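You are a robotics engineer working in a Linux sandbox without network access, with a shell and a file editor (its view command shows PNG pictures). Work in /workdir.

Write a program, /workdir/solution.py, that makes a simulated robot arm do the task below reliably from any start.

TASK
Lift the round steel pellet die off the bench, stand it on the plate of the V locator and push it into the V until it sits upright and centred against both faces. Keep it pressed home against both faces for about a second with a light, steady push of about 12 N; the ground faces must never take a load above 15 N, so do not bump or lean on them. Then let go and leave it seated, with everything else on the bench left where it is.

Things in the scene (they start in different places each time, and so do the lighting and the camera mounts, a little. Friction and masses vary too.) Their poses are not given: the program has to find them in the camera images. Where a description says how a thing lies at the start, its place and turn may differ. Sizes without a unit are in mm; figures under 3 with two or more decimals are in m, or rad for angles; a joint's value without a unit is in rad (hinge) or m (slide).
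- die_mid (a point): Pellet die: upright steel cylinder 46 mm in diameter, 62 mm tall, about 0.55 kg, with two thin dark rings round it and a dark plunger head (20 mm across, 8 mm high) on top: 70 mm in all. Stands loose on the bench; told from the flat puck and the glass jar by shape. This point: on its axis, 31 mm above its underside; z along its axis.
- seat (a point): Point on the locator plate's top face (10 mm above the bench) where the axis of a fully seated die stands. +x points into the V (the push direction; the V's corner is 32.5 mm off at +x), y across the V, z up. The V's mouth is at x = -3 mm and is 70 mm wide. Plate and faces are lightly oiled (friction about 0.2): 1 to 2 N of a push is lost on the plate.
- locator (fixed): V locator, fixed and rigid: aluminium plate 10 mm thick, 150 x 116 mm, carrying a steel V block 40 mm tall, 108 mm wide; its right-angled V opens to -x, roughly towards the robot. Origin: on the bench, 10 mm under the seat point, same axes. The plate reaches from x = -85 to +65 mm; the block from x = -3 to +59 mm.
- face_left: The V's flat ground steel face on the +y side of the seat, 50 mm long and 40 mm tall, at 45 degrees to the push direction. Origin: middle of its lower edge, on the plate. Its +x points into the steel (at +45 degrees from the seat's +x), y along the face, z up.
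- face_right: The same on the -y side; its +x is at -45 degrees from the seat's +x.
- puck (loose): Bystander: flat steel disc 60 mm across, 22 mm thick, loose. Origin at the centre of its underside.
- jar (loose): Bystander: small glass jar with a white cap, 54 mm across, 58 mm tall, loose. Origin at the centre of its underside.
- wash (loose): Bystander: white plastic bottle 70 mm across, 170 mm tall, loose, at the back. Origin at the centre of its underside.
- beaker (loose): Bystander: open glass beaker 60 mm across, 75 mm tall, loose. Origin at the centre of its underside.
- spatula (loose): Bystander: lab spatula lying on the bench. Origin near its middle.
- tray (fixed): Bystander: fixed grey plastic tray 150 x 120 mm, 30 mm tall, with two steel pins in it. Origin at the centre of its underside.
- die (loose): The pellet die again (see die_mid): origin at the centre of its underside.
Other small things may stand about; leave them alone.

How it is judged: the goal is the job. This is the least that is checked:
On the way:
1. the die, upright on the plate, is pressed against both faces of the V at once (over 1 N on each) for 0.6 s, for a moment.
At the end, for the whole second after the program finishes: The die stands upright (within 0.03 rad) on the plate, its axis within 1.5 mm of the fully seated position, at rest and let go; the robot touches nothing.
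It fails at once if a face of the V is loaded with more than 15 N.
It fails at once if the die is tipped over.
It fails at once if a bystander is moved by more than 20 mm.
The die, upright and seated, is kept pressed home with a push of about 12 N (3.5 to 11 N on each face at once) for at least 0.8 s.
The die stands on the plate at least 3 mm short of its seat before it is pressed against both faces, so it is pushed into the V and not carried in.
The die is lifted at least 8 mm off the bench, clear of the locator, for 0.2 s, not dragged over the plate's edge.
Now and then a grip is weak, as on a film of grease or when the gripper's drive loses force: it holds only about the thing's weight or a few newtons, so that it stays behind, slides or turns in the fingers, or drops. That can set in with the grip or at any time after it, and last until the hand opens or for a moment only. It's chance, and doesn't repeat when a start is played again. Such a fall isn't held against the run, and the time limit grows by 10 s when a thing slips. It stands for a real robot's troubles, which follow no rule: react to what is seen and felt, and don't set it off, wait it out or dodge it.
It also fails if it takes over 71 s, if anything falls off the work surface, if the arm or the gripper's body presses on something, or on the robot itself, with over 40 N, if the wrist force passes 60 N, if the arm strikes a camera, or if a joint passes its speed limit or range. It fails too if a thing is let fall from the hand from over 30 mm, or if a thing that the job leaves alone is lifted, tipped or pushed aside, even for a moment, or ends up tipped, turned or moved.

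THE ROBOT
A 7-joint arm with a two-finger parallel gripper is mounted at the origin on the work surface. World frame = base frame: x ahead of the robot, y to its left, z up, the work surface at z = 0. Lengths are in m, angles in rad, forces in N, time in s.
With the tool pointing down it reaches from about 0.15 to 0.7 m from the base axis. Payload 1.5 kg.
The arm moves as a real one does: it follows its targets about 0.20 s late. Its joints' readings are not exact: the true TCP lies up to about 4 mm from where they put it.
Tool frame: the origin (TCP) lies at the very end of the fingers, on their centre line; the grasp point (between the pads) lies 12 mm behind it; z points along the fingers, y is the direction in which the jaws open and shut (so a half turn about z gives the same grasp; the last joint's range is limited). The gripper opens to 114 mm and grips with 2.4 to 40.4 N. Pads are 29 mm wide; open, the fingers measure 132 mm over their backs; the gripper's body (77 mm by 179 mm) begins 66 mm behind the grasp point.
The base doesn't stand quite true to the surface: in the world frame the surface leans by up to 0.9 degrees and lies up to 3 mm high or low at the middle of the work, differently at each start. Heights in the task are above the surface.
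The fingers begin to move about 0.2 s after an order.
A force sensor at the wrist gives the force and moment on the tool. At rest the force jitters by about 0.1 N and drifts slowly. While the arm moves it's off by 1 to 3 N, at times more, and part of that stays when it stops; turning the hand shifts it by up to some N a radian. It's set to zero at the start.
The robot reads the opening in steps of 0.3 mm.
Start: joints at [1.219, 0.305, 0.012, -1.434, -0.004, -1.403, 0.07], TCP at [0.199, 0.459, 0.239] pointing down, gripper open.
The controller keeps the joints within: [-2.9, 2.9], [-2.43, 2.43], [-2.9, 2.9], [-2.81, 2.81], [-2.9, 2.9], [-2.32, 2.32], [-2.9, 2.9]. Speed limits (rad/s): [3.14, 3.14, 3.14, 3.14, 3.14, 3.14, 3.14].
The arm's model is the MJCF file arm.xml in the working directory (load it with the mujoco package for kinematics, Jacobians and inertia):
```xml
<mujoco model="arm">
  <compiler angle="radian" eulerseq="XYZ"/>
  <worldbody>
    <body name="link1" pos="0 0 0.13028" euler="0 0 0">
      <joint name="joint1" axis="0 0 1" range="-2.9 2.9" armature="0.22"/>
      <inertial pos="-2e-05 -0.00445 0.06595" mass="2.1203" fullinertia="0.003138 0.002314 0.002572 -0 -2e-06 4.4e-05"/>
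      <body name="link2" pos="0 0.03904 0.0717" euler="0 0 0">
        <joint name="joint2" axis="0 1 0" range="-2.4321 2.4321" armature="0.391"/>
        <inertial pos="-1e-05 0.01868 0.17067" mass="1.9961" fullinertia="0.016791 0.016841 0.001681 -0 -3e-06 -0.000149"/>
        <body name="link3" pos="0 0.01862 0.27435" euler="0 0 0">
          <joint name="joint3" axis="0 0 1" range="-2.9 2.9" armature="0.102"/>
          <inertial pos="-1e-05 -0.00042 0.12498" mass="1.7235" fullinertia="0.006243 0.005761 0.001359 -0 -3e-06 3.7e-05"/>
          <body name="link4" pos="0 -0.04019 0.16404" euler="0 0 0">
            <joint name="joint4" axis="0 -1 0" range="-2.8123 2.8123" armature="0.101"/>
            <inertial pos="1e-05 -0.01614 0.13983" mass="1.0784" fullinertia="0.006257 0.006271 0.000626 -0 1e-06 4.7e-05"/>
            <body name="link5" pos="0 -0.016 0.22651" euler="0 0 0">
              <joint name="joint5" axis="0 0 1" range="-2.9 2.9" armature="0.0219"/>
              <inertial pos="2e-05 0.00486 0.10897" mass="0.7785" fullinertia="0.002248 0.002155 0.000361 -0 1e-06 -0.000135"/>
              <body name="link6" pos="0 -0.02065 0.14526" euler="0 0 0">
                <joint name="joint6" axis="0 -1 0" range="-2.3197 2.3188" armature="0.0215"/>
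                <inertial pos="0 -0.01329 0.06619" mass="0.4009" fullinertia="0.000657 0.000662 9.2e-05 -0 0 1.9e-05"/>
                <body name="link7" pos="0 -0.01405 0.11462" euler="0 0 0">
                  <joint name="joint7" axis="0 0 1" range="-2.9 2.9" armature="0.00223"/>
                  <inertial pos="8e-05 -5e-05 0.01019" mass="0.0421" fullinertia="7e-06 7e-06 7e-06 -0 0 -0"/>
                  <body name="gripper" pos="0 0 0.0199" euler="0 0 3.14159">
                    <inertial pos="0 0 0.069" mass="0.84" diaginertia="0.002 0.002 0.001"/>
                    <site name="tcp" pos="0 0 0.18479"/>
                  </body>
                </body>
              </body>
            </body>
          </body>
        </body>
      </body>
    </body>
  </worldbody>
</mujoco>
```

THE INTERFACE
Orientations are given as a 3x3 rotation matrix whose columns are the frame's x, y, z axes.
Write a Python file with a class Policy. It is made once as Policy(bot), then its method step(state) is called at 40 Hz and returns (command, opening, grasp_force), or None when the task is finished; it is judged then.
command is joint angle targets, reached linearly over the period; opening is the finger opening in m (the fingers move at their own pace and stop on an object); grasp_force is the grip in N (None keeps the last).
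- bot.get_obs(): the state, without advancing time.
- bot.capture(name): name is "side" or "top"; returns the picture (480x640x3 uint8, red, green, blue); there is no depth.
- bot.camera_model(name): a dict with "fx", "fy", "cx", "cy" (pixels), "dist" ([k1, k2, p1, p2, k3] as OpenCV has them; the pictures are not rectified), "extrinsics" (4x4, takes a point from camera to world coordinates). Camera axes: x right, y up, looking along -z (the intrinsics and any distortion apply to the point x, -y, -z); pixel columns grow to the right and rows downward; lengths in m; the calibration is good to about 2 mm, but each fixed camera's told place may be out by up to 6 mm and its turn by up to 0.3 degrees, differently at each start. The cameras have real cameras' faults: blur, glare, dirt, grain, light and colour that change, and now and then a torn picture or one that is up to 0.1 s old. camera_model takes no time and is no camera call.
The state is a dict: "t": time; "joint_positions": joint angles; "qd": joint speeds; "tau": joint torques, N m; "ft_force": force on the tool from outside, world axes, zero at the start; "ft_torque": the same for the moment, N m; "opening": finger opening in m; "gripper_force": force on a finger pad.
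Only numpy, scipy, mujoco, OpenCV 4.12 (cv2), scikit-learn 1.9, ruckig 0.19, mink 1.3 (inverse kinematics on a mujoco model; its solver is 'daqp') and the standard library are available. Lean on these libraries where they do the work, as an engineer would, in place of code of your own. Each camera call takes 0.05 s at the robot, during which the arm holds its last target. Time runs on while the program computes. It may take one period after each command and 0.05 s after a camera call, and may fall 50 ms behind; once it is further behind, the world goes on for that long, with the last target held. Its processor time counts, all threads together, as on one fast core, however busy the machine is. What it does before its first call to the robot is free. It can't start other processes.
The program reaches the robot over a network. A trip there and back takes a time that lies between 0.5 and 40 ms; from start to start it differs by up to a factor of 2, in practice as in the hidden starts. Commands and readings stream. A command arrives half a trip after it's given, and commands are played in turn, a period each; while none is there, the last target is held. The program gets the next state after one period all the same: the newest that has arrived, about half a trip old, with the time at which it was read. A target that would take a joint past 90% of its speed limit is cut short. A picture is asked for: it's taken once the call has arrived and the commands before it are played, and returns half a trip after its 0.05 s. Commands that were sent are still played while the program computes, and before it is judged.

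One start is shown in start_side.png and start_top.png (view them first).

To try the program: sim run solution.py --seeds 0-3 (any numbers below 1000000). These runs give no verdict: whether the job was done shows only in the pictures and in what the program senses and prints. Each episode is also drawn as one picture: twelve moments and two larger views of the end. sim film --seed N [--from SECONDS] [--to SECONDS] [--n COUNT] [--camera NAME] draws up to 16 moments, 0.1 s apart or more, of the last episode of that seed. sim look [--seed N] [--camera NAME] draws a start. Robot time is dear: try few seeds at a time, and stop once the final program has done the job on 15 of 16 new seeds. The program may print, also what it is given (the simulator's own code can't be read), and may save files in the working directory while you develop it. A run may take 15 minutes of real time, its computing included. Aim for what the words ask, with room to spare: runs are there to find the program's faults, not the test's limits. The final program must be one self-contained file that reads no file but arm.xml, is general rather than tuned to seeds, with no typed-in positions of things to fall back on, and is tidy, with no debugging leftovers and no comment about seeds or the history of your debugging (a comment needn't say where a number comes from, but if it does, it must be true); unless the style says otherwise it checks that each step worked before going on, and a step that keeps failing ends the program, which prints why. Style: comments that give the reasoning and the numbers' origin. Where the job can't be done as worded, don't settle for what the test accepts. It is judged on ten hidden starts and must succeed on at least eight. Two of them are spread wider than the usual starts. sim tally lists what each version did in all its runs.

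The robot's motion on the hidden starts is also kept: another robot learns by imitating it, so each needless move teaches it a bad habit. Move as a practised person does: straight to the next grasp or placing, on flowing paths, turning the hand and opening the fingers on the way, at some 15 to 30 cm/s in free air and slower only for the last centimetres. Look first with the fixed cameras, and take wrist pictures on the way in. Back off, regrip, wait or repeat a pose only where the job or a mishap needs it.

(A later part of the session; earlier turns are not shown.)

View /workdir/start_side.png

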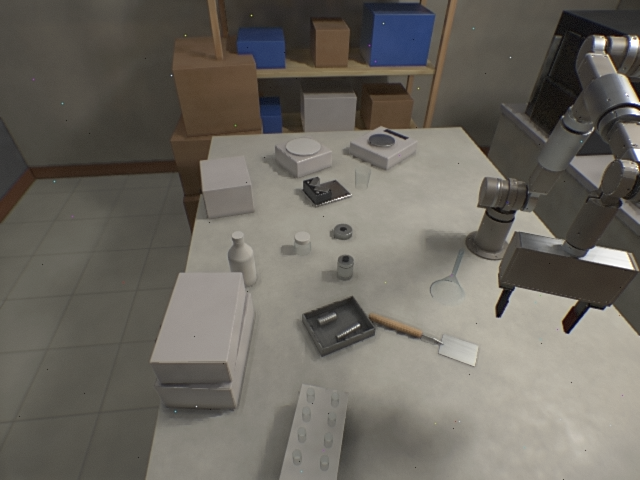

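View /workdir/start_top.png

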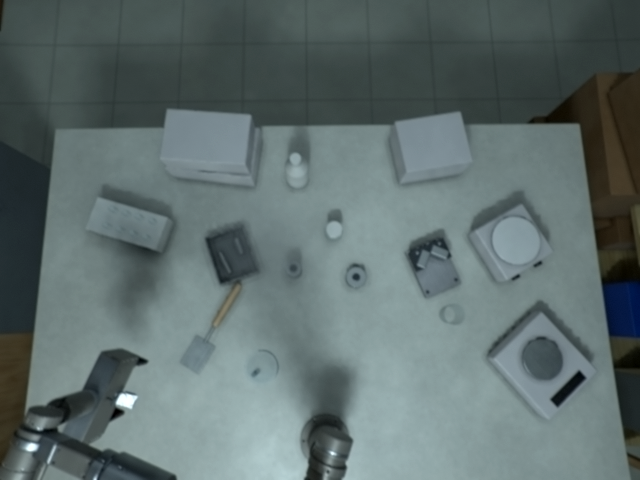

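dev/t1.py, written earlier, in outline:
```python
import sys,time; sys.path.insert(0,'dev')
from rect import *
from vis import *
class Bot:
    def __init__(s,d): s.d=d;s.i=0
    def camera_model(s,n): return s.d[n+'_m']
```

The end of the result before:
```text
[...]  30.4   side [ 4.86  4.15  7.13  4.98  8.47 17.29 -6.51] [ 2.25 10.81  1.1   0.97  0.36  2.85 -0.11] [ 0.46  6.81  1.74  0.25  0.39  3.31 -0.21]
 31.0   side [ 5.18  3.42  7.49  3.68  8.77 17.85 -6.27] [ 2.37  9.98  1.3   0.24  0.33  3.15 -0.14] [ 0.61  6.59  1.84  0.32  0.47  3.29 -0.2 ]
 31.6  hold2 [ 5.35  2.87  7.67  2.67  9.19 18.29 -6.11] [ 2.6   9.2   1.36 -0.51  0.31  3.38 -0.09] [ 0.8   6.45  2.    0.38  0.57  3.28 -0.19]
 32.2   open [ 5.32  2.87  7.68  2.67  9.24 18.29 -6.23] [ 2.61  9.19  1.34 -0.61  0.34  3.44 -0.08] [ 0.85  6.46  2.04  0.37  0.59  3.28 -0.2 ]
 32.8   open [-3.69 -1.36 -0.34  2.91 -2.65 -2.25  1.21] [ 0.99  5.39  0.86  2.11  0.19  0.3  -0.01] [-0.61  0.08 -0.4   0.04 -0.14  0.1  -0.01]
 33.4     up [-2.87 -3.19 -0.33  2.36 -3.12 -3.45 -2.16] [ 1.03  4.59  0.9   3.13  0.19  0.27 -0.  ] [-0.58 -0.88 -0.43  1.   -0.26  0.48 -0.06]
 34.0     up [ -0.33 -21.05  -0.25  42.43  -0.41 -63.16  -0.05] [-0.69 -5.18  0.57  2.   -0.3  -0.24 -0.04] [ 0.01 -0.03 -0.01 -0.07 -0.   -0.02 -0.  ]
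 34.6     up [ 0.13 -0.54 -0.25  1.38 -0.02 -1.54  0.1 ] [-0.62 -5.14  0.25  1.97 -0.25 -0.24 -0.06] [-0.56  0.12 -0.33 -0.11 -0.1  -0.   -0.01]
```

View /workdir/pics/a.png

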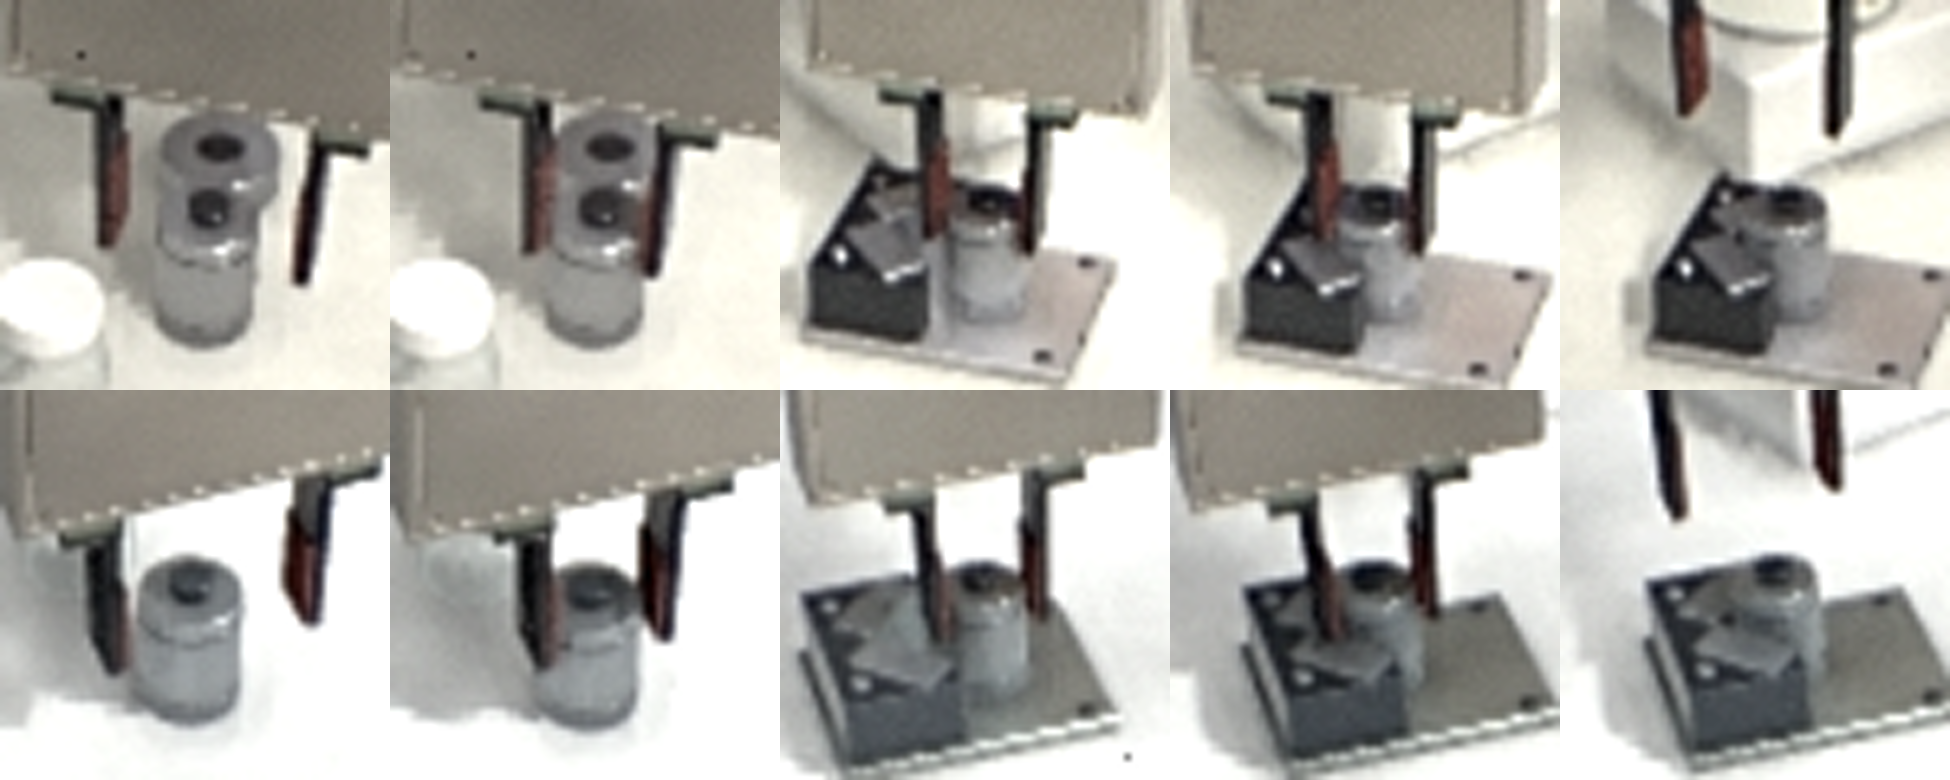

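```bash
cd /workdir; cat > solution.py <<'E'
"""Seat the pellet die in the V locator.

1. Find the locator, the die and the bystanders by matching 3-D edge models in both fixed cameras.
2. Grip the die's top and carry it low, round the bystanders, so that a slip ends with it standing.
3. Stand it on the plate short of the V, by touch, and loosen the fingers.
4. Push it home with the rear fingertip under force control. The loose die stands flat and rolls into the
   middle of the V by itself, whatever small errors the cameras and the arm have.
5. Ease off, rise, and check the result in the side camera.
"""
from collections import deque
from itertools import product

import cv2
import mink
import mujoco
import numpy as np
import ruckig
from scipy import ndimage, optimize
from scipy.spatial.transform import Rotation

cv2.setNumThreads(1)

DT = 0.025
# Sizes from the task text, in m.
DIE_R, DIE_H = 0.023, 0.062
PLATE_H, BLOCK_H = 0.010, 0.040
FINGER_THICK, PAD_HALF = 0.009, 0.0145
BODY_HALF, BODY_ABOVE_TCP = (0.0895, 0.0385), 0.078

GRIP_FORCE = 40.0       # all there is: steel takes no harm, and the die is heavy
GRIP_Z = 0.045          # fingertips above the die's underside: 17 mm of grip, yet above the 40 mm V block
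GRIP_OPENING = 0.084    # 19 mm to spare on each side, about twice the worst error of a camera
CARRY_LIFT = 0.027      # clears the 10 mm plate even if the bench leans (5 mm) and the die creeps in the grip
HOVER = 0.009           # feeling for the plate starts this far above where it should be
SET_DOWN_X = -0.022     # in the seat frame; leaves the die 15 mm clear of both faces
PUSH_OPENING = 0.066    # the front finger stays 20 mm clear of the die
PUSH_RAISE = 0.004      # from the grip height: front fingertip 11 mm over the block, rear one 15 mm below the rim
LEAN = 0.06             # the fingertip leads by more than wrist sag (about 0.03 rad at 12 N) plus bench lean (0.016)
PUSH = 12.0             # N; less 1-2 N lost on the plate, this puts 6 to 7 N on each face
PRESS_TIME = 1.2        # "about a second"
MARGIN = 0.020          # kept from bystanders: twice the worst error of a camera
ATTEMPTS = 5


class Abort(Exception):
    """The job cannot go on."""


class Mishap(Exception):
    """A step went wrong; look again and retry."""


def rot2(angle):
    c, s = np.cos(angle), np.sin(angle)
    return np.array([[c, -s], [s, c]])


def grid(xs, ys):
    return np.stack(np.meshgrid(xs, ys, indexing="ij"), axis=-1)


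# ---------------------------------------------------------------- edge models
# A thing is modelled as short 3-D edge pieces, one per row: start (3), end (3), polarity.
# Polarity +1: brighter on the left of the piece as the camera sees it; -1: darker; 0: either.
def polyline(points, polarity, piece):
    rows = []
    for a, b in zip(np.array(points[:-1]), np.array(points[1:])):
        cuts = np.linspace(a, b, max(1, round(np.linalg.norm(b - a) / piece)) + 1)
        rows += [[*p, *q, polarity] for p, q in zip(cuts[:-1], cuts[1:])]
    return rows


def arc(radius, z, start, end, count, polarity, centre=(0.0, 0.0)):
    """Anticlockwise arc (degrees), so polarity +1 means brighter inside."""
    angles = np.radians(np.linspace(start, end, count + 1))
    radius /= np.cos((angles[1] - angles[0]) / 2)      # puts the chords' middles on the circle
    return polyline([(centre[0] + radius * np.cos(a), centre[1] + radius * np.sin(a), z) for a in angles],
                    polarity, piece=1.0)


def flanks(low, high, count):
    """Both silhouette lines of a round thing between two (radius, height) pairs."""
    return [row for side in (1, -1) for row in polyline(
        [(0, side * low[0], low[1]), (0, side * high[0], high[1])], 0, (high[1] - low[1]) / count)]


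NEAR, FAR = (-90, 90), (90, 270)       # round models have their +x turned towards the camera
# Details that the task doesn't give (the puck's hole, the jar's cap, the bottle's neck) were read off pictures.
ROUND = {
    "die": {
        "top": arc(.010, .067, 0, 360, 12, -1) + arc(DIE_R, DIE_H, *FAR, 7, 0) + arc(DIE_R, 0, *NEAR, 5, 0),
        "side": arc(.010, .070, *FAR, 4, -1) + arc(.010, DIE_H, *NEAR, 6, -1) + arc(DIE_R, DIE_H, *FAR, 6, 0)
        + flanks((DIE_R, 0), (DIE_R, DIE_H), 6) + arc(DIE_R, 0, *NEAR, 6, 0)},
    "puck": dict.fromkeys(("top", "side"), arc(.011, .022, 0, 360, 10, -1) + arc(.029, .022, *FAR, 9, 0)
                          + arc(.029, 0, *NEAR, 9, 0)),
    "wash": {
        "top": arc(.015, .170, 0, 360, 10, 1) + arc(.034, .105, 45, 315, 8, 0) + arc(.035, 0, *NEAR, 8, 0),
        "side": arc(.015, .170, *FAR, 4, 0) + flanks((.034, .105), (.013, .140), 3)
        + flanks((.034, 0), (.034, .105), 7) + arc(.035, 0, *NEAR, 6, 0)},
    "jar": {
        "top": arc(.024, .058, 0, 360, 20, 1),
        "side": arc(.024, .058, *FAR, 8, 0) + arc(.024, .046, *NEAR, 8, 1) + arc(.024, .058, *NEAR, 6, 0)
        + flanks((.027, 0), (.027, .040), 2) + arc(.027, 0, *NEAR, 4, 0)},
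    "beaker": dict.fromkeys(("top", "side"), arc(.030, .075, 0, 360, 14, 0) + arc(.028, 0, *NEAR, 6, 0)
                            + flanks((.028, 0), (.030, .075), 3)),
}
# What to keep clear of, as upright cylinders (radius, height).
BULK = {"puck": [(.030, .022)], "wash": [(.035, .130), (.017, .170)], "jar": [(.027, .058)], "beaker": [(.030, .075)]}


def locator_edges():
    """The block's dark top with its two light jaws and screws, and the plate with its two dark screws.

    The jaws' depth (24 mm) and the screws' places were measured in rectified pictures.
    """
    top, k = PLATE_H + BLOCK_H, np.sqrt(0.5)
    rows = []
    for side in (1, -1):
        corner, along, into = np.array([.0325, 0, top]), np.array([-k, side * k, 0]), np.array([k, side * k, 0])
        jaw = [corner, corner + .024 * into, corner + .024 * into + .05 * along, corner + .05 * along]
        rows += polyline(jaw, side, .008)
        rows += polyline([(.059, 0, top), (.059, side * .054, top), (.030, side * .054, top)], -side, .014)
        rows += polyline([(-.015, side * .058, PLATE_H), (-.085, side * .058, PLATE_H), (-.085, 0, PLATE_H)], 0, .03)
        rows += arc(.005, top + .001, 0, 360, 4, 1, (.047, side * .036))
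        rows += arc(.005, PLATE_H, 0, 360, 5, -1, (-.070, side * .047))
    return np.array(rows)


LOCATOR = locator_edges()
TRAY = np.array(polyline([(.075, .06, .03), (-.075, .06, .03), (-.075, -.06, .03), (.075, -.06, .03),
                          (.075, .06, .03)], -1, .02))

# ---------------------------------------------------------------- vision
CELL = 0.005
BENCH = grid(np.arange(0.15, 0.88, CELL), np.arange(-0.55, 0.55, CELL))
IN_REACH = np.linalg.norm(BENCH, axis=2) < 0.78
# Each camera's mount is out by up to 6 mm and 0.3 degrees, so the two may disagree by this much in x and y.
DISAGREE = np.array([0.020, 0.025])


class View:
    """One camera's picture, reduced to edge directions, which change little with the light."""

    def __init__(self, bot, name):
        model = bot.camera_model(name)
        # The median of three outvotes a torn picture.
        grey = np.median([bot.capture(name).mean(2, dtype=np.float32) for _ in range(3)], axis=0)
        K = np.array([[model["fx"], 0, model["cx"]], [0, model["fy"], model["cy"]], [0, 0, 1]])
        maps = cv2.initUndistortRectifyMap(K, np.asarray(model["dist"]), None, K, grey.shape[::-1], cv2.CV_32F)
        grey = cv2.remap(grey, *maps, cv2.INTER_CUBIC, borderMode=cv2.BORDER_REPLICATE)
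        self.name = name
        self.eye = np.asarray(model["extrinsics"])[:3, 3]
        self.matrix = (K @ np.diag([1, -1, -1]) @ np.linalg.inv(model["extrinsics"])[:3]).astype(np.float32)
        self.log = np.log(np.maximum(grey, 0) + 10)
        # Gradients (of log brightness, per pixel) well above the floor count in full. The search wants broad
        # edges, glass and white plastic a low floor, and the last fit a high one, so that edges keep their peaks.
        self.broad = self._edges(blur=1.2, floor=0.015)
        self.faint = self._edges(blur=0.9, floor=0.005)
        self.sharp = self._edges(blur=0.7, floor=0.08)

    def _edges(self, blur, floor):
        smooth = cv2.GaussianBlur(self.log, (0, 0), blur)
        gx, gy = cv2.Sobel(smooth, -1, 1, 0, scale=1 / 8), cv2.Sobel(smooth, -1, 0, 1, scale=1 / 8)
        size = np.sqrt(gx * gx + gy * gy + floor ** 2)
        return np.dstack([gx / size, gy / size])

    def score(self, edges, poses, field):
        """Mean agreement (up to 1) of the picture with the edges, for each pose (x, y, z, yaw)."""
        edges, poses = np.asarray(edges, np.float32), np.atleast_2d(poses).astype(np.float32)
        if len(poses) > 1000:           # small batches stay in the processor's cache
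            return np.concatenate([self.score(edges, poses[i:i + 1000], field) for i in range(0, len(poses), 1000)])
        c, s = np.cos(poses[:, 3:]), np.sin(poses[:, 3:])
        M = self.matrix
        placed = np.stack([c * M[:, 0] + s * M[:, 1], c * M[:, 1] - s * M[:, 0], 0 * c + M[:, 2],
                           poses[:, :3] @ M[:, :3].T + M[:, 3]], axis=2).transpose(1, 0, 2)
        ones = np.ones((len(edges), 1), np.float32)
        a, b = (placed @ np.hstack([p, ones]).T for p in (edges[:, :3], edges[:, 3:6]))
        a, b = a[:2] / a[2], b[:2] / b[2]
        g = cv2.remap(field, *((a + b) / 2), cv2.INTER_LINEAR)
        du, dv = (b - a) / np.sqrt(((b - a) ** 2).sum(0) + 1e-6)
        across, along = g[..., 0] * dv - g[..., 1] * du, g[..., 0] * du + g[..., 1] * dv
        # Edges that cross a piece count against it; otherwise any clutter would match pieces of either polarity.
        return (np.where(edges[:, 6] == 0, np.abs(across), across * edges[:, 6]) - 0.5 * np.abs(along)).mean(1)

    def facing(self, xy, z=0.0):
        """Poses that turn a round model's +x to the camera."""
        xy = np.atleast_2d(xy)
        return np.c_[xy, np.broadcast_to(z, len(xy)), np.arctan2(self.eye[1] - xy[:, 1], self.eye[0] - xy[:, 0])]

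    def search(self, edges, cells, yaws):
        """The pose among cells x yaws that fits the picture best."""
        poses = np.concatenate([np.c_[cells, np.zeros(len(cells)), np.full(len(cells), yaw)] for yaw in yaws])
        return poses[self.score(edges, poses, self.broad).argmax()]

    def refine(self, edges, pose, turn=False):
        """Sub-pixel fit near a pose: (pose, score). The yaw is fitted only if asked."""
        axes = np.diag([.001, .001, 0, .02])[[0, 1, 3] if turn else [0, 1]]
        n = len(axes)
        fit = optimize.minimize(lambda v: -self.score(edges, pose + v @ axes, self.sharp)[0], np.zeros(n),
                                method="Nelder-Mead",
                                options={"initial_simplex": 2 * np.eye(n + 1, n, -1), "xatol": 0.1, "fatol": 1e-3})
        pose = pose + fit.x @ axes
        return pose, self.score(edges, pose, self.broad)[0]

    def dark_cells(self, cells, z):
        """Those cells, at height z, that lie within 15 pixels of something clearly darker than its surroundings."""
        dark = cv2.erode(self.log, np.ones((31, 31))) < cv2.blur(self.log, (91, 91)) - 0.2
        u, v, w = self.matrix @ np.c_[cells, np.full(len(cells), z), np.ones(len(cells))].T
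        return cells[ndimage.map_coordinates(dark, [v / w, u / w], order=0)]


def around(centre, reach, step):
    return centre[:2] + grid(*(np.arange(-r, r + step / 2, step) for r in reach)).reshape(-1, 2)


def fuse(top, side):
    """Weighted mean of the two cameras' places. The side camera looks along y, and is the worse there."""
    return top[:2] + np.array([0.5, 0.25]) * (side[:2] - top[:2])


def find_round(views, name, free, floor=None):
    """Best place for a round thing among the free cells of BENCH: (x y, score, x y as the side camera has it)."""
    floor = np.zeros(free.shape) if floor is None else floor
    scores = []
    for view in views:
        score = np.full(free.shape, -1, np.float32)
        field = view.broad if name in ("die", "puck") else view.faint
        score[free] = view.score(ROUND[name][view.name], view.facing(BENCH[free], floor[free]), field)
        scores.append(score)
    # The die and the puck look alike from above; only the right height makes the two cameras agree.
    window = tuple(2 * np.round(DISAGREE / CELL).astype(int) + 1)
    both = (scores[0] + ndimage.maximum_filter(scores[1], window)) / 2
    best = np.unravel_index(both.argmax(), both.shape)
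    near = (np.abs(BENCH - BENCH[best]) <= DISAGREE + 1e-6).all(2)
    places = [BENCH[best], BENCH[near][scores[1][near].argmax()]]
    if name == "die":
        places = [view.refine(ROUND[name][view.name], view.facing(place, floor[best])[0])[0][:2]
                  for view, place in zip(views, places)]
    return fuse(*places), both[best], places[1]


class Scene:
    """Where things are. In trial pictures true matches scored about 0.7 or more, and false ones up to about 0.6."""

    def __init__(self, bot):
        self.bot = bot
        views = top, side = View(bot, "top"), View(bot, "side")
        self._find_locator(top, side)
        self.free = ~self.on_plate(BENCH, 0.015)
        # The V block as a row of cylinders. They are 8 mm too thin, as the die must come nearer than MARGIN.
        self.obstacles = [(*(self.seat + rot2(self.yaw) @ (x, s * y)), 0.002, PLATE_H + BLOCK_H) for s in (1, -1)
                          for x, y in ((.007, .044), (.022, .025), (.040, .007), (.028, .044), (.049, .044), (.049, .02))]
        self._find_tray(top)
        self.die, score, self.die_from_side = find_round(views, "die", self.free & IN_REACH)
        if score < 0.6:
            raise Abort(f"the die is not in sight (best match {score:.2f})")
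        self.free &= np.linalg.norm(BENCH - self.die, axis=2) > 0.045
        # Clearest things first: each takes its place out of the search for the fainter ones.
        self.unsure_height = 0.0
        for name, cylinders in BULK.items():
            place, score, _ = find_round(views, name, self.free)
            self.free &= np.linalg.norm(BENCH - place, axis=2) > 0.050
            self.obstacles += [(*place, radius, height) for radius, height in cylinders]
            if score < 0.58 and name != "wash":     # may really stand elsewhere, so carry higher than it
                self.unsure_height = max(self.unsure_height, cylinders[0][1])
        self.obstacles = np.array(self.obstacles)
        self.side_shift = self.die_from_side - self.die

    def _find_locator(self, top, side):
        cells = top.dark_cells(BENCH[IN_REACH], BLOCK_H)
        rough = top.search(LOCATOR[LOCATOR[:, 6] != 0][::2], cells, np.radians(np.arange(-72, 73, 8)))
        rough = top.search(LOCATOR, around(rough, (.008, .008), .002), rough[3] + np.radians(np.arange(-8, 9, 2)))
        above, score = top.refine(LOCATOR, rough, turn=True)
        if score < 0.5:
            raise Abort(f"the locator is not in sight (best match {score:.2f})")
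        beside, score = side.refine(LOCATOR, side.search(LOCATOR, around(above, DISAGREE, .002), [above[3]]), True)
        # From the side the far locator is small and partly hidden by itself, so it scores lower (0.3 to 0.8).
        self.seat_from_side = beside[:2] if score > 0.25 else None
        self.seat, self.yaw = fuse(above, beside) if score > 0.25 else above[:2], above[3]

    def _find_tray(self, top):
        cells = top.dark_cells(BENCH[::2, ::2][(self.free & IN_REACH)[::2, ::2]], 0.03)
        tray, score = top.refine(TRAY, top.search(TRAY, cells, np.radians(np.arange(0, 180, 10))), turn=True)
        if score > 0.5:
            self.free &= (np.abs((BENCH - tray[:2]) @ rot2(tray[3])) > (0.090, 0.075)).any(2)
            rim = (TRAY[:, :2] + TRAY[:, 3:5]) / 2 @ rot2(tray[3]).T + tray[:2]
            self.obstacles += [(*point, 0.003, 0.030) for point in rim]

    def local(self, xy):
        return (xy - self.seat) @ rot2(self.yaw)

    def world(self, x, y):
        return self.seat + rot2(self.yaw) @ (x, y)

    def on_plate(self, xy, margin=0.0):
        return (np.abs(self.local(xy) - (-0.010, 0)) < np.array([0.075, 0.058]) + margin).all(-1)

    def glance(self, near, reach):
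        """The standing die near a place, from the side camera alone, which sees under the hand: (x y, score)."""
        view, edges = View(self.bot, "side"), ROUND["die"]["side"]
        known = self.seat_from_side is not None and self.on_plate(near)
        shift = self.seat_from_side - self.seat if known else self.side_shift
        cells = around(near, (reach, reach), 0.002)
        poses = view.facing(cells + shift, PLATE_H * self.on_plate(cells))
        pose, score = view.refine(edges, poses[view.score(edges, poses, view.broad).argmax()])
        return pose[:2] - shift, score

    def search_die(self):
        """The standing die anywhere in reach, from both cameras: (x y, score)."""
        views = View(self.bot, "top"), View(self.bot, "side")
        return find_round(views, "die", IN_REACH, PLATE_H * self.on_plate(BENCH))[:2]

    def clearance(self, path, opening, holding):
        """Least gap between the hand (and the die, if held) and the obstacles, at each pose of a path."""
        offset = self.obstacles[:, :2] - path[:, None, :2]
        c, s = np.cos(path[:, 3:4]), np.sin(path[:, 3:4])
        along, across = np.abs(c * offset[..., 0] + s * offset[..., 1]), np.abs(c * offset[..., 1] - s * offset[..., 0])
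        # Each part is a rounded box: half length, half width, rounding, underside above the TCP.
        parts = [(opening / 2 + FINGER_THICK, PAD_HALF, 0, 0), (*BODY_HALF, 0, BODY_ABOVE_TCP)]
        parts += [(0, 0, DIE_R, -GRIP_Z)] if holding else []
        gaps = []
        for length, width, rounding, underside in parts:
            beside = np.hypot(np.maximum(along - length, 0), np.maximum(across - width, 0)) - rounding
            above = path[:, 2:3] + underside - self.obstacles[:, 3]
            # Heights are known better than places, so a gap above counts for more.
            gaps.append(np.maximum(beside - self.obstacles[:, 2], 1.5 * above).min(1))
        return np.min(gaps, axis=0)


# ---------------------------------------------------------------- paths
# A pose of the hand is x, y, z of the TCP, the yaw of the line on which the jaws open, and the lean.
def profile(distance, speed, end_speed=0.0):
    """Jerk-limited travel from rest, sampled each period. The gentle limits keep the soft wrist from swinging."""
    if distance < 1e-4:
        return np.array([distance])
    goal = ruckig.InputParameter(1)
    goal.target_position, goal.target_velocity = [distance], [end_speed]
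    goal.max_velocity, goal.max_acceleration, goal.max_jerk = [speed], [0.5], [1.5]
    trajectory = ruckig.Trajectory(1)
    ruckig.Ruckig(1).calculate(goal, trajectory)
    times = np.linspace(0, trajectory.duration, int(np.ceil(trajectory.duration / DT)) + 1)[1:]
    return np.array([trajectory.at_time(t)[0][0] for t in times])


def ease(u):
    u = np.clip(u, 0, 1)
    return u * u * (3 - 2 * u)


def bowed_line(start, end, bow):
    """Bezier curve whose two inner control points lie bow[0] and bow[1] to the left of the straight line."""
    step = end - start
    left = np.array([-step[1], step[0]]) / (np.linalg.norm(step) + 1e-9)
    u = np.linspace(0, 1, 200)[:, None]
    points = start + u * step + 3 * u * (1 - u) * ((1 - u) * bow[0] + u * bow[1]) * left
    return points, np.r_[0, np.cumsum(np.linalg.norm(np.diff(points, axis=0), axis=1))]


def flight(start, end, height, speed, bow=(0, 0), rise_first=0.0, fall_last=0.0, end_speed=0.0):
    """One flowing move: up to a height, across, and down, overlapped but for the first rise and the last fall."""
    height = max(height, start[2], end[2])
    points, lengths = bowed_line(start[:2], end[:2], bow)
    across = profile(lengths[-1], speed)
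    up, down = profile(height - start[2], 0.15), profile(height - end[2], 0.15, end_speed)
    lead = min(np.searchsorted(up, rise_first), len(up))
    tail = len(down) - np.searchsorted(down, down[-1] - fall_last)
    turning = int(1.5 * abs(end[3] - start[3]) / 1.2 / DT)      # eased, at most 1.2 rad/s
    count = max(lead + max(len(across), turning) + tail, len(up) + len(down))

    def placed(samples, first):
        return np.r_[np.zeros(first), samples, np.full(count - first - len(samples), samples[-1])]

    travelled = placed(across, lead)
    blend = ease((np.arange(1, count + 1) - lead) / (count - lead - tail))
    return np.c_[np.interp(travelled, lengths, points[:, 0]), np.interp(travelled, lengths, points[:, 1]),
                 start[2] + placed(up, 0) - placed(down, count - len(down)),
                 start[3:] + blend[:, None] * (end[3:] - start[3:])]


def first_clear(scene, paths, opening, holding):
    """The first path that keeps MARGIN from everything (or as much as its start allows); failing that, the best."""
    best, best_gap = None, -np.inf
    for path in paths:
        gaps = scene.clearance(path[::2], opening, holding)
        if gaps.min() >= min(MARGIN, gaps[0] - 0.001):
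            return path
        if gaps.min() > best_gap:
            best, best_gap = path, gaps.min()
    if best_gap < 0.005:
        raise Abort("there is no way past the bystanders")
    return best


# ---------------------------------------------------------------- the robot
class Policy:
    """The job is written as generators; each `yield` lets one control period pass."""

    def __init__(self, bot):
        model = mujoco.MjModel.from_xml_path("arm.xml")
        self.measured, self.commanded = mink.Configuration(model), mink.Configuration(model)
        self.tcp_task = mink.FrameTask("tcp", "site", position_cost=1.0, orientation_cost=0.5)
        # The spare joint is spent on keeping the elbow up.
        self.elbow_task = mink.PostureTask(model, cost=[0, 0, 0.02, 0, 0, 0, 0])
        self.elbow_task.set_target(np.zeros(model.nq))
        self.limits = [mink.ConfigurationLimit(model)]
        self.bot = bot
        self.state = self.tcp = self.scene = None
        self.pose = self.last_pose = None
        self.opening = GRIP_OPENING
        self.forces = deque(maxlen=40)
        self.job = self.run()

    def step(self, state):
        self.state = state
        self.forces.append(np.asarray(state["ft_force"]))
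        self.measured.update(np.asarray(state["joint_positions"]))
        hand = self.measured.get_transform_frame_to_world("tcp", "site")
        self.tcp = hand.translation()
        if self.pose is None:
            jaws = hand.rotation().as_matrix()[:, 1]
            self.pose = self.last_pose = np.r_[self.tcp, np.arctan2(jaws[1], jaws[0]), 0.0]
            self.commanded.update(self.measured.q)
        before = self.pose.copy()
        try:
            next(self.job)
        except StopIteration:
            return None
        except Abort as reason:
            print(f"stopped: {reason}")
            return None
        self.last_pose = before
        return self.joint_targets(), self.opening, GRIP_FORCE

    def joint_targets(self):
        c, s = np.cos(self.pose[3]), np.sin(self.pose[3])
        down = np.array([[-s, c, 0], [c, s, 0], [0, 0, -1]])
        lean = Rotation.from_rotvec(self.pose[4] * np.r_[rot2(self.scene.yaw) @ (0, -1), 0]).as_matrix()
        self.tcp_task.set_target(mink.SE3.from_rotation_and_translation(mink.SO3.from_matrix(lean @ down), self.pose[:3]))
        for _ in range(2):
            velocity = mink.solve_ik(self.commanded, [self.tcp_task, self.elbow_task], DT, "daqp", 1e-4,
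                                     limits=self.limits)
            self.commanded.integrate_inplace(velocity, DT)
        return self.commanded.q.copy()

    # ------------------------------------------------------------ small helpers
    def force(self, samples):
        return np.median(list(self.forces)[-samples:], axis=0)

    def wrist_can(self, xy, yaw):
        """Whether the last joint (limit 2.9) allows this yaw there. It turns with the bearing and against the yaw."""
        bearing = np.arctan2(xy[1], xy[0]) - np.arctan2(self.pose[1], self.pose[0])
        return abs(self.commanded.q[6] + bearing - (yaw - self.pose[3])) < 2.75

    def push_yaw(self):
        """Jaws in line with the push, whichever way round is nearer."""
        yaws = [yaw for yaw in self.scene.yaw + np.pi * np.arange(-2, 3) if self.wrist_can(self.scene.seat, yaw)]
        return min(yaws, key=lambda yaw: abs(yaw - self.pose[3]))

    def wait(self, seconds, until=lambda: False):
        for _ in range(round(seconds / DT)):
            if until():
                return True
            yield
        return until()

    def follow(self, path, trouble=lambda: None):
        for pose in path:
            if reason := trouble():
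                raise Mishap(reason)
            self.pose = pose.copy()
            yield

    def bumped(self):
        # Well above the die's weight (5.4 N) plus the sensor's error in motion (3 N).
        return "the hand met something" if np.linalg.norm(self.force(3)) > 15 else None

    def holds_die(self):
        return abs(self.state["opening"] - 2 * DIE_R) < 0.003 and self.state["gripper_force"] > GRIP_FORCE / 2

    # ------------------------------------------------------------ the steps of the job
    def run(self):
        self.scene = scene = Scene(self.bot)
        print(f"die at {scene.die.round(3)}, seat at {scene.seat.round(3)} turned {scene.yaw:.2f} rad")
        die = scene.die
        for _ in range(ATTEMPTS):
            try:
                x, y = scene.local(die)
                if -0.060 < x < 0.010 and abs(y) < 0.010:       # a mishap has left it in front of the V
                    yield from self.get_behind(die)
                else:
                    yield from self.grip(die)
                    yield from self.carry()
                    yield from self.set_down()
                yield from self.push_home()
                yield from self.let_go()
                self.check_seated()
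                return
            except Mishap as reason:
                print(f"{self.state['t']:.1f} s: {reason}")
                die = yield from self.recover()
        raise Abort(f"the die is not seated after {ATTEMPTS} attempts")

    def grip(self, die):
        """Come down over the die, with the jaws as near to the pushing direction as the bystanders allow."""
        self.opening = GRIP_OPENING
        z = GRIP_Z + (PLATE_H + PUSH_RAISE) * self.scene.on_plate(die)
        yaws = [yaw for yaw in self.push_yaw() + np.radians(sorted(range(-90, 91, 10), key=abs))
                if self.wrist_can(die, yaw)]
        # The fingertips stay above the die's head (25 mm over the grip height) until they are round it.
        far = np.linalg.norm(die - self.pose[:2]) > 0.008
        paths = (flight(self.pose, np.r_[die, z, yaw, 0], z + 0.040 * far, 0.26, (bow, bow), 0.030 * far, fall * far)
                 for fall, bow in ((0.035, 0), (0.130, 0), (0.035, -0.08), (0.035, 0.08)) for yaw in yaws)
        yield from self.follow(first_clear(self.scene, paths, GRIP_OPENING, False), self.bumped)
        yield from self.wait(1.0, lambda: np.linalg.norm(self.tcp - self.pose[:3]) < 0.005)
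        self.opening = 0.0
        if not (yield from self.wait(1.2, self.holds_die)):
            raise Mishap(f"no firm grip ({self.state['opening'] * 1000:.0f} mm, {self.state['gripper_force']:.0f} N)")
        yield from self.wait(0.1)

    def carry(self):
        """Lift the die and take it to just above the plate, by the shortest clear way; low if that can be."""
        start = self.pose.copy()
        end = np.r_[self.scene.world(SET_DOWN_X, 0), PLATE_H + GRIP_Z + HOVER, self.push_yaw(), 0]
        bows = sorted(product(np.arange(-0.15, 0.151, 0.03), repeat=2), key=lambda b: np.hypot(*b))
        lengths = [bowed_line(start[:2], end[:2], bow)[1][-1] for bow in bows]
        # Low, over the puck or tray, or over the glassware. A fall from higher up is likelier to topple the die,
        # so each mm of height weighs like 2 mm of way.
        lifts = [lift for lift in (CARRY_LIFT, 0.045, 0.075, 0.092) if lift > self.scene.unsure_height + 0.013]
        options = sorted((length + 2 * lift, lift, bow) for lift in lifts for bow, length in zip(bows, lengths))
        # It rises straight until the fingers would be clear of a die that stayed behind.
        paths = (flight(start, end, start[2] + lift, 0.20, bow, max(0.022, lift - 0.035), 0.7 * (lift - 0.019), 0.01)
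                 for _, lift, bow in options)
        empty = self.force(4)[2]

        def trouble():
            # Half the die's weight, over a quarter of a second to ride out the sensor's error in motion.
            light = self.tcp[2] > start[2] + 0.015 and empty - self.force(10)[2] < 2.0
            return "the die slipped" if light or not self.holds_die() else self.bumped()

        yield from self.follow(first_clear(self.scene, paths, 2 * DIE_R, True), trouble)

    def set_down(self):
        """Lower the die until the plate takes its weight, loosen the fingers and lean the rear one in."""
        expected = PLATE_H + GRIP_Z
        hanging = [force[2] for force in list(self.forces)[-12:]]
        while self.force(2)[2] - np.median(hanging) < 3.0:
            if not self.holds_die():
                raise Mishap("the die slipped over the plate")
            if self.tcp[2] < expected - 0.015:
                raise Mishap("the plate was not felt")
            hanging.append(self.forces[-1][2])
            self.pose[2] -= 0.010 * DT      # the arm lags 2 mm at this speed and is stiff downwards (about 8 N/mm)
            yield
        self.pose[2] = self.tcp[2]
        self.opening = PUSH_OPENING
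        if not (yield from self.wait(1.0, lambda: self.state["opening"] > 2 * DIE_R + 0.003)):
            raise Abort("the fingers do not open")
        # The touch shows how the bench leans (up to 5 mm here); anything more is the die having crept down.
        z = np.clip(self.pose[2], expected - 0.008, expected + 0.005) + PUSH_RAISE
        start, end = self.pose.copy(), np.r_[self.scene.world(SET_DOWN_X + 0.004, 0), z, self.pose[3], LEAN]
        yield from self.follow(start + ease(np.linspace(0, 1, 25)[1:, None]) * (end - start))

    def get_behind(self, die):
        """Put the open fingers round a die that already stands in front of the V."""
        self.opening = PUSH_OPENING
        x, y = self.scene.local(die)
        end = np.r_[self.scene.world(x, y / 2), PLATE_H + GRIP_Z + PUSH_RAISE, self.push_yaw(), LEAN]
        yield from self.follow(flight(self.pose, end, end[2] + 0.040, 0.20, (0, 0), 0.030, 0.030), self.bumped)

    def push_home(self):
        """Slide the die into the V and hold it there with PUSH newtons."""
        axes = rot2(self.scene.yaw)
        yield from self.wait(0.4)           # touching nothing and at rest: the moment to zero the force sensor
        zero = self.force(6)
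        lane = self.scene.local(self.pose[:2])[1]
        speed, pressed = 0.0, []
        for _ in range(round(12.0 / DT)):
            force = self.force(3) - zero
            push, sideways = -force[:2] @ axes[:, 0], force[:2] @ axes[:, 1]
            x, y = self.scene.local(self.tcp[:2])
            die_x = x - self.state["opening"] / 2 + DIE_R
            if die_x > 0.015 or abs(sideways) > 8:
                raise Mishap(f"the push went astray ({die_x * 1000:.0f} mm past the seat, {sideways:.1f} N sideways)")
            # A push this square to the V leaves both faces well inside 3.5 to 11 N.
            pressed = pressed + [(push, sideways)] if abs(push - PUSH) < 1.2 and abs(sideways) < 2.0 else []
            if len(pressed) * DT >= PRESS_TIME:
                if die_x < -0.015:
                    raise Mishap(f"the push was stopped {-die_x * 1000:.0f} mm short of the seat")
                push, sideways = np.mean(pressed, axis=0)
                print(f"pressed with {push:.1f} N ({sideways:.1f} N sideways) for {PRESS_TIME} s")
                return
            # The arm yields about 1 mm per N along the push and lags 0.25 s, so 1.5 mm/s per N doesn't overshoot.
            # The last 12 mm, where a face may be met, are taken slowly enough not to bump it.
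            wanted = np.clip(0.0015 * (PUSH - push), -0.015, 0.020 if die_x < -0.012 else 0.011)
            speed = min(wanted, speed + 0.1 * DT)
            # Joint friction makes the hand drift across the V: hold the lane until the faces take over.
            across = 0.0015 * sideways + (1.5 * (lane - y) if push < 4 else 0.0)
            self.pose[:2] += axes @ (speed, np.clip(across, -0.006, 0.006)) * DT
            # A little downward drag on the die's back keeps it flat; much would only add friction on the plate.
            self.pose[2] += np.clip(0.0004 * (force[2] - 0.2 * push), -0.002, 0.002) * DT
            yield
        raise Mishap("the push did not settle")

    def let_go(self):
        """Unwind the push until the die is midway between the fingers, and rise clear of it."""
        back = self.tcp[:2] - rot2(self.scene.yaw) @ (PUSH_OPENING / 2 - DIE_R - 0.002, 0)
        start = self.pose.copy()
        rise = np.r_[np.zeros(18), profile(0.060, 0.15)]        # begins once the finger has left the die
        path = np.tile(start, (len(rise), 1))
        path[:, :2] += ease(np.arange(1, len(rise) + 1) / 24)[:, None] * (back - start[:2])
        path[:, 2] += rise
        yield from self.follow(path)
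        yield from self.wait(0.2)

    def check_seated(self):
        die, score = self.scene.glance(self.scene.seat, 0.030)
        x, y = self.scene.local(die)
        if score < 0.4 or self.scene.seat_from_side is None:
            print("done: seated by touch; the side camera has no clear view to confirm it")
        elif abs(x) > 0.005 or abs(y) > 0.010:      # what this camera can tell from so far, across and along its view
            raise Mishap(f"the die stands ({x * 1000:.0f}, {y * 1000:.0f}) mm off its seat")
        else:
            print(f"done: the side camera has the die ({x * 1000:.1f}, {y * 1000:.1f}) mm from its seat")

    def recover(self):
        """Stop, free the die, and find where it stands now."""
        lost_at, velocity = self.tcp.copy(), self.pose - self.last_pose
        if self.holds_die() or np.linalg.norm(self.force(3)) > 5:
            self.pose[:3], velocity = self.tcp, 0 * velocity        # don't lean on whatever was met
        for share in np.linspace(1, 0, 10):
            self.pose += share * velocity
            yield
        # Whatever is still in the fingers is stood down before they open, never dropped.
        hanging = self.force(6)[2]
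        while self.state["opening"] > 0.015 and self.opening == 0 and self.force(3)[2] < -2.5 and self.tcp[2] > 0.030:
            self.pose[2] -= 0.020 * DT
            yield
        self.pose[2] = max(self.pose[2], self.tcp[2])
        self.opening = GRIP_OPENING
        yield from self.wait(1.0, lambda: self.state["opening"] > GRIP_OPENING - 0.010)
        above = np.r_[self.pose[:2], max(self.pose[2], 0.095), self.pose[3], 0]
        yield from self.follow(flight(self.pose, above, 0, 0.2, rise_first=0.020))
        yield from self.wait(0.3)
        die, score = self.scene.glance(lost_at[:2], 0.060)
        if score < 0.6:
            # Swing the arm out of the top camera's way, above the tallest thing on the bench.
            aside = rot2(-0.6 * np.sign(self.pose[1])) @ self.pose[:2] * 0.4 / np.linalg.norm(self.pose[:2])
            turn = -0.6 * np.sign(self.pose[1])
            yield from self.follow(flight(self.pose, np.r_[aside, 0.200, self.pose[3] + turn, 0], 0, 0.26, rise_first=0.08))
            yield from self.wait(0.3)
            die, score = self.scene.search_die()
            if score < 0.62:
                raise Abort("the die is no longer seen standing on the bench")
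        return die
E
cat > dev/tail.py <<'E'

import pickle, time as _t
_P=Policy
class _Bot:
    def __init__(s,b): s.b=b; s.caps=[]
    def camera_model(s,n): return s.b.camera_model(n)
    def capture(s,n): im=s.b.capture(n); s.caps.append((n,im)); return im
class Policy(_P):
    def __init__(s,bot): s.log=[]; super().__init__(_Bot(bot))
    def step(s,st):
        r=super().step(st)
        g=s.job; nm=g.gi_yieldfrom.__name__ if g.gi_yieldfrom else ''
        s.log.append(dict(st,ph=nm,cmd=s.pose[:3].copy(),tcp=s.tcp.copy(),R=s.measured.get_transform_frame_to_world('tcp','site').rotation().as_matrix(),qc=s.commanded.q.copy()))
        if r is not None: r=inject(s,st,nm,r)
        if r is None or len(s.log)%200==0:
            sc=s.scene; f='data/r_%d_%d.pkl'%(sc.seat[0]*1000,abs(sc.seat[1])*1000)
            if r is None:
                pickle.dump((s.log,s.bot.caps,sc.seat,sc.yaw,{n:s.bot.camera_model(n) for n in('top','side')},sc.obstacles),open(f,'wb')); print(f,sc.unsure_height)
        return r
def inject(s,st,nm,r): return r
E
cat > dev/t3.py <<'E'
import sys,time; sys.path.insert(0,'dev');sys.path.insert(0,'.')
from rect import *
from t1 import Bot
import solution as S
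tiles=[]
for d in load():
    t=time.process_time();p=S.Policy(Bot(d));st=d['st'];p.step(st);t1=time.process_time()-t
    path=[];sc=p.scene;mx=0
    for i in range(420):
        hold=p.opening==0
        st=dict(st,joint_positions=p.commanded.q.copy(),opening=.046 if hold else p.opening,gripper_force=40*hold,ft_force=np.array([0,0,-5.4*(hold and p.tcp[2]>.048)]))
        t=time.process_time();p.step(st);mx=max(mx,time.process_time()-t);path.append(np.r_[p.pose,hold])
        if p.job.gi_yieldfrom.__name__=='set_down':break
    path=np.array(path);c=path[path[:,5]==1]
    print('%.2f %.2f'%(t1,mx),len(path)*.025,'unsure',sc.unsure_height,'zmax %.3f'%c[:,2].max(),'gap %.3f'%sc.clearance(c,.046,True).min(),'turn %.2f'%(c[0,3]-c[-1,3]),'q7 %.2f'%p.commanded.q[6],'ikerr %.1e'%np.linalg.norm(p.tcp-path[-2,:3]),'v %.2f'%(np.linalg.norm(np.diff(path[:,:3],axis=0),axis=1).max()*40))
    im=cv2.resize(d['top'][0],None,fx=1.5,fy=1.5)
    for P,col in((path[path[:,5]==0],(0,255,0)),(c,(255,0,0))): cv2.polylines(im,[(proj(d['top_m'],P[:,:3]*[1,1,0]+[0,0,.04])*1.5).astype(np.int32)],False,col)
    for o in sc.obstacles: cv2.circle(im,tuple((proj(d['top_m'],o[[0,1,3]])*1.5).astype(int)),int(o[2]*530)+1,(255,255,0))
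    tiles.append(im[210:530,270:770])
cv2.imwrite('pics/a.png',np.vstack([np.hstack(tiles[i:i+4]) for i in range(0,16,4)])[...,::-1])
E
OMP_NUM_THREADS=1 python3 dev/t3.py
```

View /workdir/pics/a.png

```text
die at [0.566 0.022], seat at [ 0.581 -0.208] turned -0.31 rad
1.36 0.02 6.5 unsure 0.0 zmax 0.072 gap 0.021 turn -0.87 q7 -1.55 ikerr 1.0e-09 v 0.29
die at [0.443 0.023], seat at [ 0.557 -0.124] turned -0.32 rad
1.16 0.02 5.95 unsure 0.0 zmax 0.072 gap 0.021 turn 0.00 q7 -1.40 ikerr 7.6e-10 v 0.29
die at [0.502 0.012], seat at [ 0.576 -0.312] turned -0.38 rad
1.32 0.04 6.95 unsure 0.0 zmax 0.072 gap 0.021 turn 0.00 q7 -1.64 ikerr 1.4e-09 v 0.29
die at [0.516 0.096], seat at [ 0.613 -0.228] turned 0.17 rad
1.34 0.25 7.0 unsure 0.0 zmax 0.090 gap 0.021 turn -0.00 q7 -2.06 ikerr 1.4e-09 v 0.29
die at [ 0.594 -0.001], seat at [0.545 0.275] turned -0.22 rad
1.18 0.09 7.125 unsure 0.0 zmax 0.072 gap 0.021 turn 0.00 q7 -0.80 ikerr 1.0e-09 v 0.30
die at [ 0.545 -0.148], seat at [ 0.614 -0.309] turned -0.09 rad
1.18 0.01 6.7250000000000005 unsure 0.0 zmax 0.072 gap 0.020 turn 0.00 q7 -1.91 ikerr 2.1e-09 v 0.29
die at [0.694 0.093], seat at [ 0.624 -0.151] turned -0.34 rad
1.27 0.04 6.9 unsure 0.0 zmax 0.072 gap 0.021 turn 0.70 q7 -1.41 ikerr 1.3e-09 v 0.29
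die at [ 0.525 -0.107], seat at [ 0.591 -0.299] turned 0.11 rad
1.38 0.02 6.7250000000000005 unsure 0.0 zmax 0.072 gap 0.021 turn -0.00 q7 -2.11 ikerr 1.6e-09 v 0.29
die at [0.445 0.116], seat at [ 0.609 -0.303] turned 0.24 rad
1.16 0.18 7.2 unsure 0.0 zmax 0.090 gap 0.020 turn 0.00 q7 -2.24 ikerr 1.9e-09 v 0.29
die at [0.478 0.035], seat at [0.541 0.313] turned 0.22 rad
1.13 0.02 6.525 unsure 0.0 zmax 0.072 gap 0.021 turn 0.00 q7 -1.20 ikerr 1.1e-09 v 0.30
die at [ 0.483 -0.023], seat at [ 0.681 -0.127] turned -0.28 rad
1.29 0.01 6.3500000000000005 unsure 0.0 zmax 0.072 gap 0.021 turn 0.00 q7 -1.42 ikerr 2.1e-09 v 0.29
die at [0.526 0.114], seat at [ 0.477 -0.261] turned 0.28 rad
1.09 0.31 7.325 unsure 0.0 zmax 0.120 gap 0.021 turn -0.00 q7 -2.32 ikerr 6.8e-10 v 0.29
die at [ 0.463 -0.061], seat at [0.627 0.244] turned -0.26 rad
1.10 0.03 7.175000000000001 unsure 0.0 zmax 0.072 gap 0.021 turn 0.00 q7 -0.87 ikerr 1.8e-09 v 0.29
die at [0.625 0.087], seat at [0.593 0.278] turned 0.04 rad
1.07 0.04 6.45 unsure 0.0 zmax 0.072 gap 0.021 turn -0.00 q7 -1.11 ikerr 1.4e-09 v 0.29
die at [ 0.642 -0.044], seat at [0.52  0.296] turned 0.15 rad
1.12 0.01 7.9750000000000005 unsure 0.058 zmax 0.120 gap 0.021 turn -1.05 q7 -1.13 ikerr 9.1e-10 v 0.29
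die at [0.515 0.057], seat at [ 0.664 -0.117] turned -0.37 rad
1.28 0.02 6.575 unsure 0.058 zmax 0.120 gap 0.021 turn -0.70 q7 -1.32 ikerr 1.7e-09 v 0.29
```

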